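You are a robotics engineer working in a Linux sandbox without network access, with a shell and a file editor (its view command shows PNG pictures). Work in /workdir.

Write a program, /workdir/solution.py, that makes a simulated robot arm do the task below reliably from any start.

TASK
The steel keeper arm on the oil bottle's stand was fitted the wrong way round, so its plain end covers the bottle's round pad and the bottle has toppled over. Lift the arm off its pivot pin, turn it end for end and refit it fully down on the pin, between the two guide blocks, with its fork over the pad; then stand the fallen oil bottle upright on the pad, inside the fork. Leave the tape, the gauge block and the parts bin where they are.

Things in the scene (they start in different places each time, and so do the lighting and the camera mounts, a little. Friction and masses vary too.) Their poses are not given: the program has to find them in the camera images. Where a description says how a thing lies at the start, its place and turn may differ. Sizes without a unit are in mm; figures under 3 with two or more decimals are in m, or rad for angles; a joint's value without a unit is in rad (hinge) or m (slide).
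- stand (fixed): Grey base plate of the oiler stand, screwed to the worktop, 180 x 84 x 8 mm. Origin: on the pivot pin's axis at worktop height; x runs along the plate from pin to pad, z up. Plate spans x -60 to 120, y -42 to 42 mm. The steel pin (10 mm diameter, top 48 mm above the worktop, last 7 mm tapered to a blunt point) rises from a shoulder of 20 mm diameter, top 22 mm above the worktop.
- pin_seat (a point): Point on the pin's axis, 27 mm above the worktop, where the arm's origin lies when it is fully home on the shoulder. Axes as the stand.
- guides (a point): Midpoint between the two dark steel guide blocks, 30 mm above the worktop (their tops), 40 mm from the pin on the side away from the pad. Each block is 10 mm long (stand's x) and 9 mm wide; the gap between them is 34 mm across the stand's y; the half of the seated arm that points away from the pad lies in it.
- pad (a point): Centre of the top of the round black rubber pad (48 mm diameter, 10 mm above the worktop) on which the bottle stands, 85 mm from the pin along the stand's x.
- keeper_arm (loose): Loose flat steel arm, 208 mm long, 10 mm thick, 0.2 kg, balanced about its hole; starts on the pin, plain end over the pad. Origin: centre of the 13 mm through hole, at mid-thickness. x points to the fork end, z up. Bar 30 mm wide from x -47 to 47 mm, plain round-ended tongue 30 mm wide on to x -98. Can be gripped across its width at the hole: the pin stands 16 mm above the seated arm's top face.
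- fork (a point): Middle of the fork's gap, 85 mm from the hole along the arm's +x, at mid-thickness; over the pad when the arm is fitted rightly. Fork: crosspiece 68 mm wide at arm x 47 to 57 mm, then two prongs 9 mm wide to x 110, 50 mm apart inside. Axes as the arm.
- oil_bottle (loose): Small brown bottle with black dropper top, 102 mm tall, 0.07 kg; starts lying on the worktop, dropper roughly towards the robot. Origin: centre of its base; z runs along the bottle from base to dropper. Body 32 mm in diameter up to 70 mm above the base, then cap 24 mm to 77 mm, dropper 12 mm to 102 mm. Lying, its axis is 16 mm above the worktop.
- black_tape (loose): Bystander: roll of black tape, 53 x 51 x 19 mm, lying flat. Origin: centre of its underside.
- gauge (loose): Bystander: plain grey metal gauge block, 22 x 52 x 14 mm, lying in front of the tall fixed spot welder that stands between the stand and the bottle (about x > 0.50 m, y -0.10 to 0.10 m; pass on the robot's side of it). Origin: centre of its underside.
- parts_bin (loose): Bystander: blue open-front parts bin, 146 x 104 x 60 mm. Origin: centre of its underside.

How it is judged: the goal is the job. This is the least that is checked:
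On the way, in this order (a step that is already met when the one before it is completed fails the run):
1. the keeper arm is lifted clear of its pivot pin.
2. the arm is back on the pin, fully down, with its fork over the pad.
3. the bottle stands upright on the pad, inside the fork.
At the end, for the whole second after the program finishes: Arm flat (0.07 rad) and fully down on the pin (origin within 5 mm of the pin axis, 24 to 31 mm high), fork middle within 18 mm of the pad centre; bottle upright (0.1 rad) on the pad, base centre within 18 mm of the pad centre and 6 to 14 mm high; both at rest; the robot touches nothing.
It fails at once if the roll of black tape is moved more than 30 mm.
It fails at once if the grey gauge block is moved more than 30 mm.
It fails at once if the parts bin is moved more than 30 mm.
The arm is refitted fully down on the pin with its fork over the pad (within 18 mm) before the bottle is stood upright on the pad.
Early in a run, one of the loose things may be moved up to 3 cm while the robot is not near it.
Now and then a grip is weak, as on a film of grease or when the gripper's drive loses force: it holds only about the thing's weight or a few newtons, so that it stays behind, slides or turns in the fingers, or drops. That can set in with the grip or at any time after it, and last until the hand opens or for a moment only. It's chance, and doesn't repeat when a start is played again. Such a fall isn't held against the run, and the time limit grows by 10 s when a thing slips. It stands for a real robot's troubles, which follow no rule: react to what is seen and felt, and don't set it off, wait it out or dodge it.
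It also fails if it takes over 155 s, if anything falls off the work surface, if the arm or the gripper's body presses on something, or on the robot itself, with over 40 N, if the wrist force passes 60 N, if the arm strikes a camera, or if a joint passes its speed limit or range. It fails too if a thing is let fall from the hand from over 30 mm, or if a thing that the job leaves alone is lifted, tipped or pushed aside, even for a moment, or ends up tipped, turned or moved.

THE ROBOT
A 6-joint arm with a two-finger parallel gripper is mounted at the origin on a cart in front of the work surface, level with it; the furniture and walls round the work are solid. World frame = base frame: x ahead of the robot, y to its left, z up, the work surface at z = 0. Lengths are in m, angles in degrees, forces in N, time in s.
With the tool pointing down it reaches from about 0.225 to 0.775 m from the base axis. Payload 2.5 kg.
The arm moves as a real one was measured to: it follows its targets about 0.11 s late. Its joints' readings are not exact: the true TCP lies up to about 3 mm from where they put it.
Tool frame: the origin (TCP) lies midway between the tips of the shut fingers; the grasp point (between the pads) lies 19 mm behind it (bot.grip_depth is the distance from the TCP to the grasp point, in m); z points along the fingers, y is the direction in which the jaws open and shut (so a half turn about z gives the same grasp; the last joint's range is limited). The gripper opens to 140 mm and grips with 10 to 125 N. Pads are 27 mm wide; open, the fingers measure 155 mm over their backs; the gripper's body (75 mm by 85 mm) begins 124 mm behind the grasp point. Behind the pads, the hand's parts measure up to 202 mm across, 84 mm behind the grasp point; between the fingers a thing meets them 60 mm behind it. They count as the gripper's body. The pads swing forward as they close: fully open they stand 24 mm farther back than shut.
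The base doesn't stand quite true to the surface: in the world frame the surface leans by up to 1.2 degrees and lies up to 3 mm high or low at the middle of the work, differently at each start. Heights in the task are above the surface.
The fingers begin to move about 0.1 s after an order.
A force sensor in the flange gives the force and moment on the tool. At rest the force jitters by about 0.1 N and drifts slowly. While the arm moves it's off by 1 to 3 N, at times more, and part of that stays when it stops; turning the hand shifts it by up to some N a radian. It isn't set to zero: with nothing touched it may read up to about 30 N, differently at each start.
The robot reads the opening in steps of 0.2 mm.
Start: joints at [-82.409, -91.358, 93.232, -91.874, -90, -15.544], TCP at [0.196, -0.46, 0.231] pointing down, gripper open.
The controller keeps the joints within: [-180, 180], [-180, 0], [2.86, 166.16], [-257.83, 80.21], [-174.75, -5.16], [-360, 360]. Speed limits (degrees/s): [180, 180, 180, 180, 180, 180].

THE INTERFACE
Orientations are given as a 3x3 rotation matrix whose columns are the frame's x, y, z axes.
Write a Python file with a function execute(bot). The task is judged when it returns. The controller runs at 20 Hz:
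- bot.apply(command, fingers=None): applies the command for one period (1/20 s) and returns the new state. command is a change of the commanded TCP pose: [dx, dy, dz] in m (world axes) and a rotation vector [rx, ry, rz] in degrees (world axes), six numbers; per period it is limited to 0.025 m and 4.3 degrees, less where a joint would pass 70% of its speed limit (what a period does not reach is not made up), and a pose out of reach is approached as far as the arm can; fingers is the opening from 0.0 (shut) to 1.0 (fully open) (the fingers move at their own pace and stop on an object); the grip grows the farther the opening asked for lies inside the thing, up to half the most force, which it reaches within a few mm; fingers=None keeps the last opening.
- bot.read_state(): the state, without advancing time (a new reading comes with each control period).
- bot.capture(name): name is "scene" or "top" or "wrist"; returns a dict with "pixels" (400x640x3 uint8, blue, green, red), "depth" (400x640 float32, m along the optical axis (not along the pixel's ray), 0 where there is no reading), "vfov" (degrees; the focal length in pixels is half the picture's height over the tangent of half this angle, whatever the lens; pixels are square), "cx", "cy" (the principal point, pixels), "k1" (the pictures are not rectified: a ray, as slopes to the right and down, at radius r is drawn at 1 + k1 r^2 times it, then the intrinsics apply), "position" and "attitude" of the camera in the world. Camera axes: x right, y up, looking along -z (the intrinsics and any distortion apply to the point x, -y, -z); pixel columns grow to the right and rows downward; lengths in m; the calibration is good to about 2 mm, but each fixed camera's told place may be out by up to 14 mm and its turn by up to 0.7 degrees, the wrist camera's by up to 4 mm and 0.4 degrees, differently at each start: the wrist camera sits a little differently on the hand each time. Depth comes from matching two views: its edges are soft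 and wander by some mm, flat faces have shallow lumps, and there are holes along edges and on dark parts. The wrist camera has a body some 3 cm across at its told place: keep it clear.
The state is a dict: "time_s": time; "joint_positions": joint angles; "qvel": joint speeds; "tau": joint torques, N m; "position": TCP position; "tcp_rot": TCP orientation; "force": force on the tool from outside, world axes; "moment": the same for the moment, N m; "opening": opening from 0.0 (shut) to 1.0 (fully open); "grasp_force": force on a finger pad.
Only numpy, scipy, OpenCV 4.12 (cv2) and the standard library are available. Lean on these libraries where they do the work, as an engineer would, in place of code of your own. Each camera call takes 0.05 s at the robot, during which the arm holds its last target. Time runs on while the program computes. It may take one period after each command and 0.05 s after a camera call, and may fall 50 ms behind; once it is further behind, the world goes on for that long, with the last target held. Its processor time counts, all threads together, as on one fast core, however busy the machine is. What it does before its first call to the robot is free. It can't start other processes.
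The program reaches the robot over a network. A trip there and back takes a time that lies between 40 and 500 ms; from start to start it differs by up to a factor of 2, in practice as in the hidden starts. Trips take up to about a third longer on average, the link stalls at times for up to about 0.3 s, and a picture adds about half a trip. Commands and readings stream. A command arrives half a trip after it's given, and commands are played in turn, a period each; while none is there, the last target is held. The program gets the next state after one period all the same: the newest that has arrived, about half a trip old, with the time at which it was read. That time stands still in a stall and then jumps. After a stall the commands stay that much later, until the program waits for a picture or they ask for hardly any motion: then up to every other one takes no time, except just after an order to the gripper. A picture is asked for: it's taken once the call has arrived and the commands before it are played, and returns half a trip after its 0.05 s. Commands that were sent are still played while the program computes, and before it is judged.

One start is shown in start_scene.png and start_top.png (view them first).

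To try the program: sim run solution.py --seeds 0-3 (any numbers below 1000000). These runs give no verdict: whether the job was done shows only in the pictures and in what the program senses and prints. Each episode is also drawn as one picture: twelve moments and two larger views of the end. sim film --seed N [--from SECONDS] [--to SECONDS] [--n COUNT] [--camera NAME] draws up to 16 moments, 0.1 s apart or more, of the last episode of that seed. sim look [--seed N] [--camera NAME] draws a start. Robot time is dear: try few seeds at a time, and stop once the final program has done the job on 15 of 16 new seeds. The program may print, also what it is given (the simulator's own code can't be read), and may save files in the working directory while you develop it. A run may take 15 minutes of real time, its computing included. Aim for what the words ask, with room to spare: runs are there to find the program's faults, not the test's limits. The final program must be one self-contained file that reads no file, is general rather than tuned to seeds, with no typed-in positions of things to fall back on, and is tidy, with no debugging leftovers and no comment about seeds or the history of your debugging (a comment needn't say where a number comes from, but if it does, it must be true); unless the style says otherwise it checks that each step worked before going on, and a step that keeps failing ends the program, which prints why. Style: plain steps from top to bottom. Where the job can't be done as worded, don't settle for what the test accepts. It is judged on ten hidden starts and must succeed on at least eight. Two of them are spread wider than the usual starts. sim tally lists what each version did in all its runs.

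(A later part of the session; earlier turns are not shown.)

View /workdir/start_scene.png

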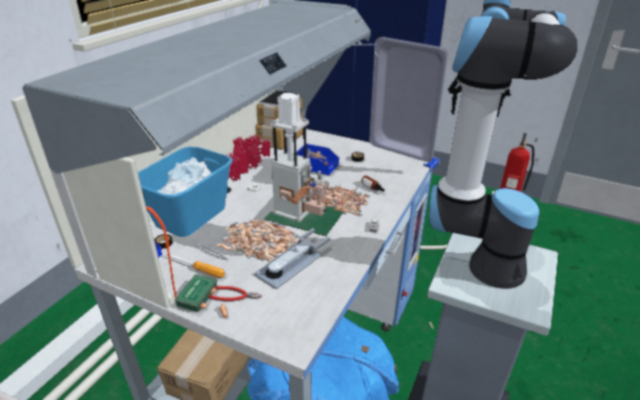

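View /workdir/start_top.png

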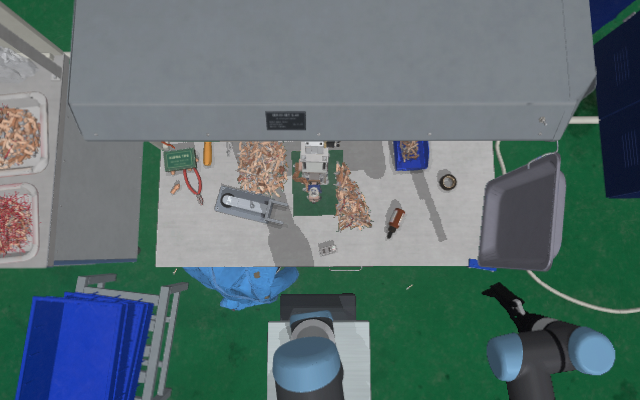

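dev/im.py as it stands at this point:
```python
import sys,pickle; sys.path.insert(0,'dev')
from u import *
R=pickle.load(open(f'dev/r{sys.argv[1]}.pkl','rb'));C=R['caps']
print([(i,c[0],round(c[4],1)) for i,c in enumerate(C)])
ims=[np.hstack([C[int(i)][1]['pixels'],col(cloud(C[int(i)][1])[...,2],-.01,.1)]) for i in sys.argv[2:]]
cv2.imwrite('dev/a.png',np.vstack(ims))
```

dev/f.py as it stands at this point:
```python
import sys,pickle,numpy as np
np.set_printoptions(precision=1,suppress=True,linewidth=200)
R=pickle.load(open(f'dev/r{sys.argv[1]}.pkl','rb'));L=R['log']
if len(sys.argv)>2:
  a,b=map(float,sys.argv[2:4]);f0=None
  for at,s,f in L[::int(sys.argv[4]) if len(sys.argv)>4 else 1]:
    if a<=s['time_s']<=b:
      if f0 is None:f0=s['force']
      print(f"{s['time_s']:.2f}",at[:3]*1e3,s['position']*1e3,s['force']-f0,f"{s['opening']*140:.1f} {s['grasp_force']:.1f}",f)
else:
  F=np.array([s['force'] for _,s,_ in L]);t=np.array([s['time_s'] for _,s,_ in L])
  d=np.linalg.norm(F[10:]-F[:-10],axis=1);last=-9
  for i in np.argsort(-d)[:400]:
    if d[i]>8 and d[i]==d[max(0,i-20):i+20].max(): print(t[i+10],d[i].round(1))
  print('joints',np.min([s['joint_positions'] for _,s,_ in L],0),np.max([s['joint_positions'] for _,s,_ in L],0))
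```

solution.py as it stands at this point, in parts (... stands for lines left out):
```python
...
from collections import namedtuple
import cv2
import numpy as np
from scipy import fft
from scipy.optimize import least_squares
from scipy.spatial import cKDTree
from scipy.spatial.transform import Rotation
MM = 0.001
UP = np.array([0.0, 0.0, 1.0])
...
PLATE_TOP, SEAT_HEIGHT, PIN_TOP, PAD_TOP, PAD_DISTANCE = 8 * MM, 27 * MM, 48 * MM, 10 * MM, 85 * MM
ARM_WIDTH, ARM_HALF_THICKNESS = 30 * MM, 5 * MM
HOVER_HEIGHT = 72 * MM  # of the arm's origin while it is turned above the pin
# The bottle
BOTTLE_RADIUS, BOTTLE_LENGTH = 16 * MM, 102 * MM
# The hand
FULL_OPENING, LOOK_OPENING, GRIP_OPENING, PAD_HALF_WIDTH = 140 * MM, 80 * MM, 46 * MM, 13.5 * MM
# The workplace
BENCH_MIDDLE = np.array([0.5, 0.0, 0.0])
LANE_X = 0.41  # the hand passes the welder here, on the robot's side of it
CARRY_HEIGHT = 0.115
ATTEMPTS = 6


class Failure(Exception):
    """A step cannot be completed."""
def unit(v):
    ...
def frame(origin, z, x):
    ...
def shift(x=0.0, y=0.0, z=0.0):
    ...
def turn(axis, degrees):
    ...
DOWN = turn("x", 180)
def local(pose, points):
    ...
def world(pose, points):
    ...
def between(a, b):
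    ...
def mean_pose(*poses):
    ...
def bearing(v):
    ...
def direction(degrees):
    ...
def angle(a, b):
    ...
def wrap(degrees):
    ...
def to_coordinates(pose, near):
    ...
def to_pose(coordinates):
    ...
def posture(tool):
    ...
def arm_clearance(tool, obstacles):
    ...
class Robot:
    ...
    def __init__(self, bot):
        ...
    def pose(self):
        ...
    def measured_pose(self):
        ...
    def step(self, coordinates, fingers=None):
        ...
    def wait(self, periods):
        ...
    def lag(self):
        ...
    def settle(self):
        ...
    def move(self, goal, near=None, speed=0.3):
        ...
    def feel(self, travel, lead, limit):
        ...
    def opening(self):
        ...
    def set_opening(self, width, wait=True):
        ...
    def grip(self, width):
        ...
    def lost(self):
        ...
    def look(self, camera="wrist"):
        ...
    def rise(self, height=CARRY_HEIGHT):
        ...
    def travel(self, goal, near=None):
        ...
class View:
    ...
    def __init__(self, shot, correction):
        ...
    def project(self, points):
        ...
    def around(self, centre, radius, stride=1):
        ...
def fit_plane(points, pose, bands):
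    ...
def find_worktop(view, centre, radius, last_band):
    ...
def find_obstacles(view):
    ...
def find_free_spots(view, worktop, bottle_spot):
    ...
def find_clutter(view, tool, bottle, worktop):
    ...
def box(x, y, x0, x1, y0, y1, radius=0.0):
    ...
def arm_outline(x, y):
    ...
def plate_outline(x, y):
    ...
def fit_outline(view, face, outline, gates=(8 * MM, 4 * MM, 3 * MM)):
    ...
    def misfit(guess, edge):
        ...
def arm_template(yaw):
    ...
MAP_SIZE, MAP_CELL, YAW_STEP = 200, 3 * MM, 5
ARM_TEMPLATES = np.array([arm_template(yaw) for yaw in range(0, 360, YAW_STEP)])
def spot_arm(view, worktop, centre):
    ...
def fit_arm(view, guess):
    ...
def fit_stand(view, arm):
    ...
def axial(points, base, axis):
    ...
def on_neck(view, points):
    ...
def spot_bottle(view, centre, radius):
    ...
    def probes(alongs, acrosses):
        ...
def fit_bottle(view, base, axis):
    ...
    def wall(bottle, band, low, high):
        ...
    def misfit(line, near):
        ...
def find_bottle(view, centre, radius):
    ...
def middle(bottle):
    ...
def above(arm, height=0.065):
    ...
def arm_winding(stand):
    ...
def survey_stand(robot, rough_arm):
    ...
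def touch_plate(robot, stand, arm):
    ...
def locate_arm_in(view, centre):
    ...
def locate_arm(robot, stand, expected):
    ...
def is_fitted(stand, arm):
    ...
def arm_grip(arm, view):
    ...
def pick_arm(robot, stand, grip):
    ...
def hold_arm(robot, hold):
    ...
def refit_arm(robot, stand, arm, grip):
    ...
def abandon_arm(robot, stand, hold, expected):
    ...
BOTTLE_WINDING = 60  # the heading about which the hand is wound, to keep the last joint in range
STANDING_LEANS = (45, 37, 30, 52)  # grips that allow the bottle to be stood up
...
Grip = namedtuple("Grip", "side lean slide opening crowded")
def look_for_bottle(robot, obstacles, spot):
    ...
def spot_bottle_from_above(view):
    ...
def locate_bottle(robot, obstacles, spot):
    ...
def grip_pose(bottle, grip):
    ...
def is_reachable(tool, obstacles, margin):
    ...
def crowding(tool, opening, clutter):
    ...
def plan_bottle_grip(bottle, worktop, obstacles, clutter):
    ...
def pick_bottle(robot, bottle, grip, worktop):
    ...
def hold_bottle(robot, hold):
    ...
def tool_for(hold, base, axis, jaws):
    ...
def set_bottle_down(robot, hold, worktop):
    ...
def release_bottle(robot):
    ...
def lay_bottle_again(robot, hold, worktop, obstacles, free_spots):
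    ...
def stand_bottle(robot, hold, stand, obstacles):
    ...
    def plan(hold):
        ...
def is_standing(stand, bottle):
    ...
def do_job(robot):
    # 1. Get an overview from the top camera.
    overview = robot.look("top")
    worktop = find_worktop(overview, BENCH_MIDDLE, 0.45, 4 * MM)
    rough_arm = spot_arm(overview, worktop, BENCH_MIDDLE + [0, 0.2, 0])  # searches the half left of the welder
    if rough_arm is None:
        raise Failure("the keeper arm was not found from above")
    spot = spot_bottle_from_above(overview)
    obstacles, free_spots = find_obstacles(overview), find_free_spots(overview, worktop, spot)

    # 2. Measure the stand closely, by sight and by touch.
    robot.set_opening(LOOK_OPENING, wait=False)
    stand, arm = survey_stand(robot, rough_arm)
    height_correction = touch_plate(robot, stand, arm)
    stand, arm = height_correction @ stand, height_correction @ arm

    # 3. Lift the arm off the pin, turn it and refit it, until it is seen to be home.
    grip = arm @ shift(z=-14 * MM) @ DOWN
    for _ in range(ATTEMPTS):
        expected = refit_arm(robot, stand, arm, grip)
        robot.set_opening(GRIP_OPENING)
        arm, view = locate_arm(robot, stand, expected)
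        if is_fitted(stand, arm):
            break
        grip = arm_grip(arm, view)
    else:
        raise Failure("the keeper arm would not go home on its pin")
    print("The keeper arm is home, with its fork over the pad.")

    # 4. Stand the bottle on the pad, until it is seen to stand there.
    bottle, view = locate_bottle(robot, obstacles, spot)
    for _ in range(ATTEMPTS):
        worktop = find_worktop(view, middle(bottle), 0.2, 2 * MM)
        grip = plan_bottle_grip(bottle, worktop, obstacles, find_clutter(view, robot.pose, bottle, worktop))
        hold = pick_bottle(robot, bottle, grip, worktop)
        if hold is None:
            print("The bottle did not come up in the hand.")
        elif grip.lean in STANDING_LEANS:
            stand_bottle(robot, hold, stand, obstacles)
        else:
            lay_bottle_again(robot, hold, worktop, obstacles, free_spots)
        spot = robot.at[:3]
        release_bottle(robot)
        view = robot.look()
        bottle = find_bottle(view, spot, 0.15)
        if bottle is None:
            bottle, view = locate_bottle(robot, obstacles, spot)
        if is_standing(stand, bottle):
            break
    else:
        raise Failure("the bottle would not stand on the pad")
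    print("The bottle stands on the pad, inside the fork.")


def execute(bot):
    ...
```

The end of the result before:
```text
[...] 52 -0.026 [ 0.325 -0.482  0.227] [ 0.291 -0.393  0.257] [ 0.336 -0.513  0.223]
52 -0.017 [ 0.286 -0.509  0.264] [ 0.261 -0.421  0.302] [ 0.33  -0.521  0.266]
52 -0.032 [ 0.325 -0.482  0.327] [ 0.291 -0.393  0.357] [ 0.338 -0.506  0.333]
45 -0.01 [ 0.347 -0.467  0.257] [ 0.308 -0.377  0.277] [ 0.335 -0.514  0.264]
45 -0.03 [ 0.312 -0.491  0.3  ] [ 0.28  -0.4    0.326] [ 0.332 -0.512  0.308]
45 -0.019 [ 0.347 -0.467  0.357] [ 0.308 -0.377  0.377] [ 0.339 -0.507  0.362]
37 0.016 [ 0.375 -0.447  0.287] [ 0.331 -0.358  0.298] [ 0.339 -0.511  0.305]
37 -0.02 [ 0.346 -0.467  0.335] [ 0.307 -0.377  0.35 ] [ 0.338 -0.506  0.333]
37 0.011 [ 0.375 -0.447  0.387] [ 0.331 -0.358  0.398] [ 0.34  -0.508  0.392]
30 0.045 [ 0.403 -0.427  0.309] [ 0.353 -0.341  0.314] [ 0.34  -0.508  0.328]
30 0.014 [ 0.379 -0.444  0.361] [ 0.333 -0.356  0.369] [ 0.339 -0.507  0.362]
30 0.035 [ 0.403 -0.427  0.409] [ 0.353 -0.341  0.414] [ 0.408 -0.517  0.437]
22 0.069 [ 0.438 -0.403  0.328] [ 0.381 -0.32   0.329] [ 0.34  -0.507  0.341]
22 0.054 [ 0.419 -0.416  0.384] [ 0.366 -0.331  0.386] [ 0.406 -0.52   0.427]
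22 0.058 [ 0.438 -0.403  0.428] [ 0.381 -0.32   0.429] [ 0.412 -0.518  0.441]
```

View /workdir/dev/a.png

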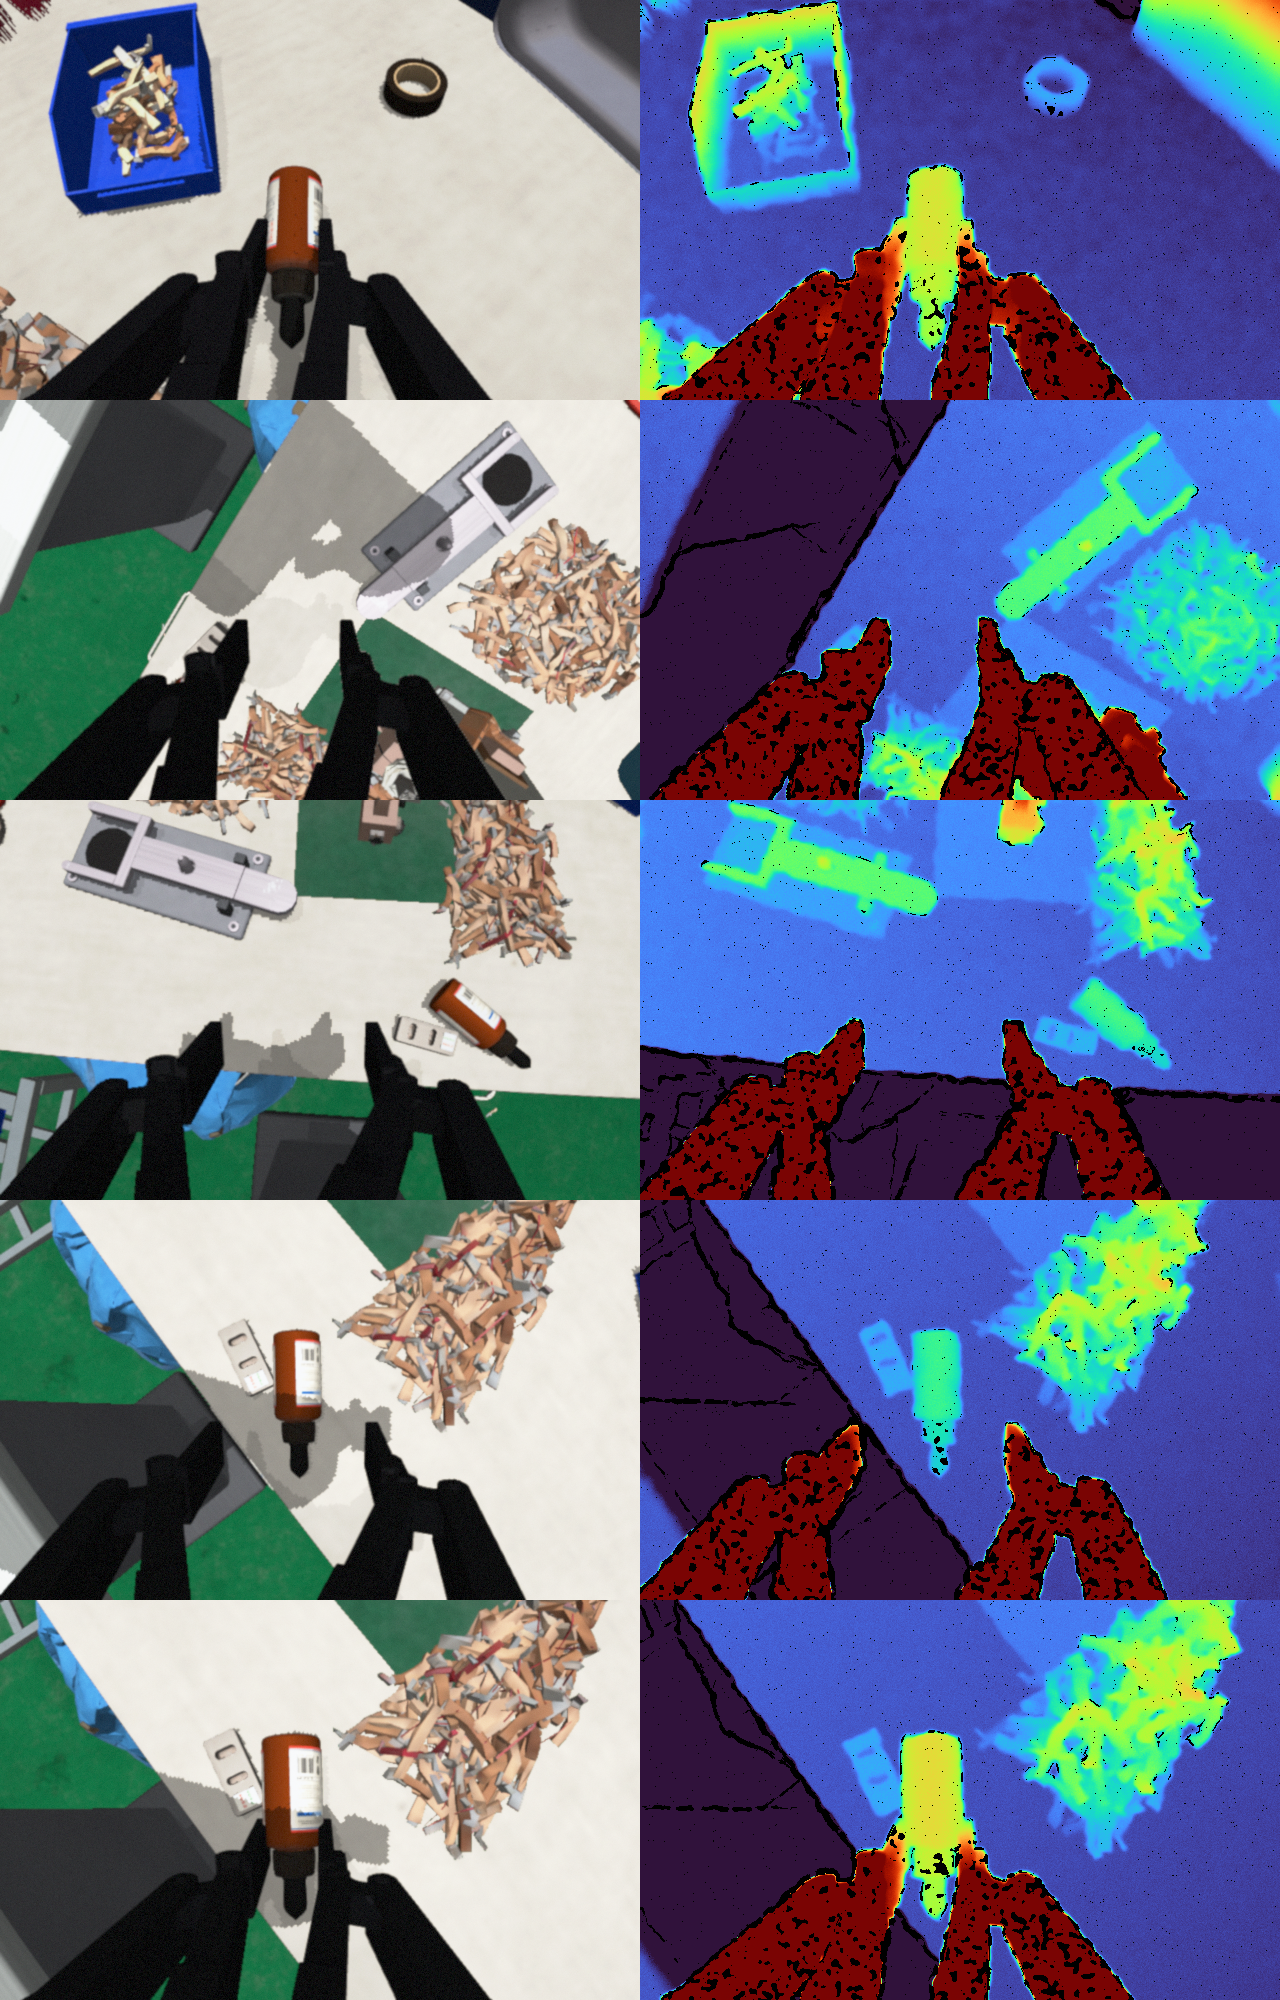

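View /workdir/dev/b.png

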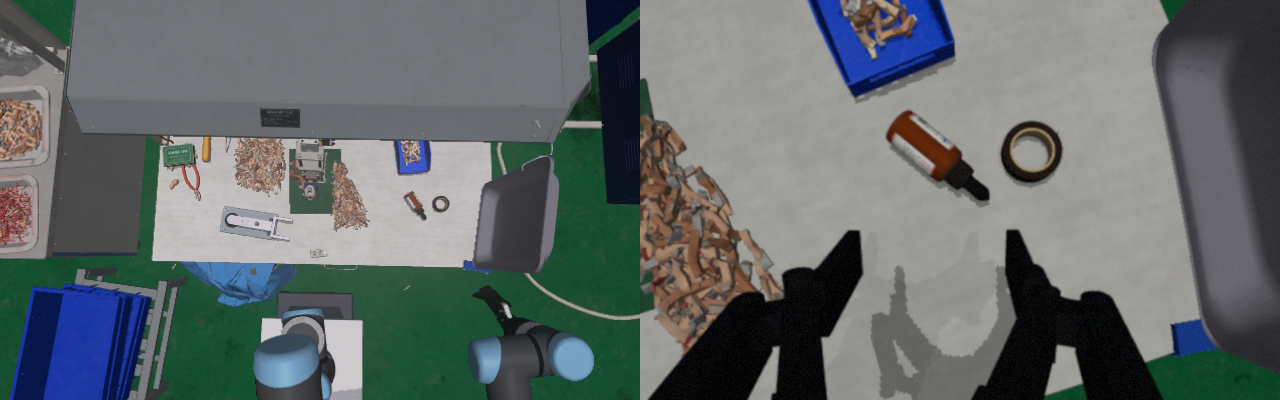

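```bash
cd /workdir; sed -i 's/        spot = robot.at\[:3\]/        spot = robot.state["position"]/; s/^LANE_X = 0.41/LANE_X = 0.42/' solution.py
cat solution.py dev/wrap.py dev/inj.py > dev/run.py; cat >> dev/run.py <<'E'
COND={'a':lambda r:_G.get('go'),'b':lambda r:r.at[1]>.21 and np.hypot(*r.at[3:5])>(20 if _G['odd'] else 43)}
_h=hold_arm
def hold_arm(r,h):
    o=_h(r,h)
    if _G['n_hold_arm']==1:
        _G['odd']=r.at[0]>.47
        r.move(shift(.012,.012,0)@r.pose@turn('z',50) if _G['odd'] else shift(-.02,-.01,0)@r.pose@turn('z',150)); r.wait(5); _G['go']=1; r.wait(25); return None
    return o
E
sim run dev/run.py --seeds 7-9
```

```text
seed 7: ran (86.48 s, 1.75 s of it while the program computed)
  peaks (forces smoothed over 0.04 s; joint_speed as a share of its limit): {'wrist_N': 34.75, 'joint_speed': 0.69}
  printed:
    The keeper arm is not held as it should be; it will be taken up again.
    The keeper arm is home, with its fork over the pad.
    The bottle is not held as it should be; it will be taken up again.
    The bottle stands on the pad, inside the fork.
    rec 9
    0.9 spot_bottle_from_above [ 0.59 -0.23  0.01] 
    10.7 survey_stand <[423.1  219.51   7.44] x73.4 z[-0.59 -0.86 57.29]> <[423.02 219.59  34.5 ] x-105.6 z[-0.67 -0.82 57.29]> <[-0.05  1.06 -0.01] x0.0 z[ 0.27 -0.04 57.3 ]>
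    18.4 feel [-3.25 -2.04  5.5 ] went 8.5 of 13.0
    18.4 touch_plate <[ 0.03  0.04 -2.52] x0.0 z[ 0.   0.  57.3]> 
    19.9 grip True 27.1 62.1
    22.0 hold_arm <[  0.17   0.46 -13.04] x-0.3 z[  0.01  -0.16 -57.3 ]> 
    24.8 INJECT a [  0.4    0.21   0.06   0.82  -0.67 104.38]
    25.9 refit_arm <[423.05 219.63  31.98] x104.4 z[-0.59 -0.86 57.29]> 
    29.3 locate_arm <[392.88 229.26  28.61] x119.6 z[-6.68  7.45 56.42]>  
    29.3 is_fitted False <[ 1.09 31.63 23.85] x46.3 z[ 6.21  8.22 56.37]>
    29.3 arm_grip <[393.77 228.26  21.08] x119.6 z[  6.68  -7.45 -56.42]> 
    35.5 feel None went 8.0 of 8.0
    36.6 grip True 26.4 64.9
    38.9 hold_arm <[2.73 0.42 2.11] x-0.4 z[  0.04  -0.03 -57.3 ]> 
    41.9 hold_arm <[2.65 0.24 2.13] x-0.3 z[  0.1   -0.15 -57.3 ]> 
    53.0 feel None went 28.0 of 28.0
    53.0 refit_arm <[422.85 219.15  31.91] x73.4 z[-0.59 -0.86 57.29]> 
    56.6 locate_arm <[422.29 218.95  31.91] x73.3 z[-0.5  -0.83 57.29]>  
    56.6 is_fitted True <[-0.34  0.48 27.  ] x-0.1 z[ 0.05 -0.07 57.3 ]>
    60.9 locate_bottle <[ 597.89 -257.68   15.53] x-118.2 z[-48.65  30.27   0.15]>  
    60.9 plan_bottle_grip [-0.01 -0.01  1.  ] 45 0.0 0.046 False 
    68.4 feel None went 4.0 of 4.0
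    69.5 grip True 28.1 63.6
    71.4 hold_bottle <[29.4  -0.16 25.4 ] x3.4 z[-40.58   0.22 -40.46]> 
    71.4 pick_bottle <[29.4  -0.16 25.4 ] x3.4 z[-40.58   0.22 -40.46]> 
    77.8 INJECT b [  0.45   0.3    0.12  24.64 -35.83 213.68]
    79.5 hold_bottle None 
    79.5 stand_bottle None 
    82.5 is_standing True <[-2.82 -2.79  1.63] x138.5 z[ 1.33  1.08 57.27]>
seed 8: ran (39.5 s, 0.75 s of it while the program computed)
  peaks (forces smoothed over 0.04 s; joint_speed as a share of its limit): {'wrist_N': 31.48, 'joint_speed': 0.41}
  printed:
    The keeper arm is not held as it should be; it will be taken up again.
    Stopped: the keeper arm is nowhere to be seen.
    rec 8
    0.9 spot_bottle_from_above [ 0.5  -0.25  0.02] 
    11.0 survey_stand <[420.63 246.78   4.24] x108.6 z[ 0.34  0.17 57.3 ]> <[420.56 247.26  31.19] x-72.1 z[ 0.41  0.24 57.3 ]> <[0.32 1.29 0.  ] x-0.0 z[ 0.09 -0.14 57.3 ]>
    19.2 feel [-1.95 -0.83  5.57] went 9.1 of 13.0
    19.2 touch_plate <[-0.02 -0.01 -3.06] x0.0 z[ 0.   0.  57.3]> 
    20.5 grip True 27.1 62.2
    22.8 hold_arm <[ -0.13   0.42 -12.88] x-0.2 z[  0.01   0.01 -57.3 ]> 
    25.5 INJECT a [  0.4    0.24   0.06  -0.24   0.41 137.86]
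    26.7 refit_arm <[420.55 247.25  28.13] x137.9 z[ 0.34  0.17 57.3 ]> 
seed 9: stopped at 34.33 s: the force at the wrist passed 60 N (34.33 s, 0.62 s of it while the program computed)
  peaks (forces smoothed over 0.04 s; joint_speed as a share of its limit): {'wrist_N': 61.5, 'joint_speed': 0.41}
  printed:
    The keeper arm is not held as it should be; it will be taken up again.
    rec 7
    0.9 spot_bottle_from_above [ 0.39 -0.36  0.01] 
    11.4 survey_stand <[413.67 164.77   2.43] x107.9 z[ 0.72  0.5  57.29]> <[414.28 164.83  29.54] x-70.6 z[ 0.65  0.47 57.29]> <[-0.73 -1.66 -0.01] x0.0 z[-0.22 -0.02 57.3 ]>
    19.2 feel [-1.26 -0.37  4.81] went 7.8 of 13.0
    19.2 touch_plate <[-0.02 -0.02 -1.81] x0.0 z[ 0.   0.  57.3]> 
    20.7 grip True 27.1 61.7
    23.0 hold_arm <[ -0.03   0.31 -13.22] x-0.0 z[ -0.01  -0.21 -57.3 ]> 
    25.7 INJECT a [  0.39   0.16   0.06  -0.47   0.65 139.39]
    26.9 refit_arm <[414.26 164.81  27.73] x139.4 z[ 0.72  0.5  57.29]> 
    30.4 locate_arm <[364.38  47.81  -1.74] x64.3 z[-3.49  1.53 57.17]>  
    30.4 is_fitted False <[-96.09  82.82  -4.01] x-43.6 z[ 2.27  3.69 57.14]>
    30.4 arm_grip <[364.32  47.84  -0.75] x64.3 z[  3.49  -1.53 -57.17]> 
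seed 7 drawn, picture: /workdir/pics/film_16_7.png
seed 8 drawn, picture: /workdir/pics/film_16_8.png
seed 9 drawn, picture: /workdir/pics/film_16_9.png
3 run
```

```bash
cd /workdir; python3 dev/im.py 8 4 5 6; cp dev/a.png dev/b.png;  python3 dev/im.py 7 4; cp dev/a.png dev/c.png; python3 dev/im.py 9 4 5; python3 -c "
import cv2,numpy as np
cv2.imwrite('dev/a.png',np.vstack([cv2.imread('dev/c.png'),cv2.imread('dev/a.png')]))"; python3 dev/f.py 7 33.5 35
```

View /workdir/dev/b.png

View /workdir/dev/a.png

```text
[(0, 'top', 0.0), (1, 'wrist', 6.3), (2, 'wrist', 10.4), (3, 'wrist', 22.0), (4, 'wrist', 29.2), (5, 'wrist', 31.2), (6, 'wrist', 33.9), (7, 'wrist', 36.9)]
[(0, 'top', 0.0), (1, 'wrist', 6.3), (2, 'wrist', 10.5), (3, 'wrist', 22.1), (4, 'wrist', 29.5)]
[(0, 'top', 0.0), (1, 'wrist', 5.8), (2, 'wrist', 9.8), (3, 'wrist', 21.2), (4, 'wrist', 28.5), (5, 'wrist', 38.1), (6, 'wrist', 41.0), (7, 'wrist', 55.8), (8, 'wrist', 60.1), (9, 'wrist', 63.1), (10, 'wrist', 70.5), (11, 'wrist', 78.5), (12, 'wrist', 81.7)]
33.50 [363.9  48.    9.3] [364.3  47.9  50.7] [0. 0. 0.] 46.0 0.0 None
33.55 [363.8  48.    8.2] [364.2  47.9  47.9] [-0.3  0.3  0.3] 46.0 0.0 None
33.60 [363.8  48.1   7.5] [364.2  47.9  45. ] [-0.7  0.5 -0.4] 46.0 0.0 None
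33.65 [363.8  48.1   7.3] [364.2  47.9  42.2] [-0.5  0.3 -0. ] 46.0 0.0 None
33.70 [363.8  48.1   7.2] [364.1  47.9  39.4] [-0.   0.5 -0.1] 46.0 0.0 None
33.72 [363.8  48.1   7.2] [364.1  47.9  38.4] [-0.6  0.2  0.3] 46.0 0.0 None
33.77 [363.8  48.1   7.2] [364.1  47.9  35.5] [-0.6 -0.1  0.3] 46.0 0.0 None
33.82 [363.8  48.1   7.2] [364.1  47.9  32.7] [-0.2  0.   0.2] 46.0 0.0 None
33.87 [363.8  48.1   7.2] [364.1  48.   29.9] [-0.9 -0.3 -0.3] 46.0 0.0 None
33.92 [363.8  48.1   7.2] [364.  48.  27.] [-0.2 -0.4  0.1] 46.0 0.0 None
33.99 [363.8  48.1   7.2] [364.   48.   22.7] [-1.2 -0.   0. ] 46.0 0.0 None
34.04 [363.8  48.1   7.2] [364.   48.   19.9] [-1.5 -0.3 -0.4] 46.0 0.0 None
```

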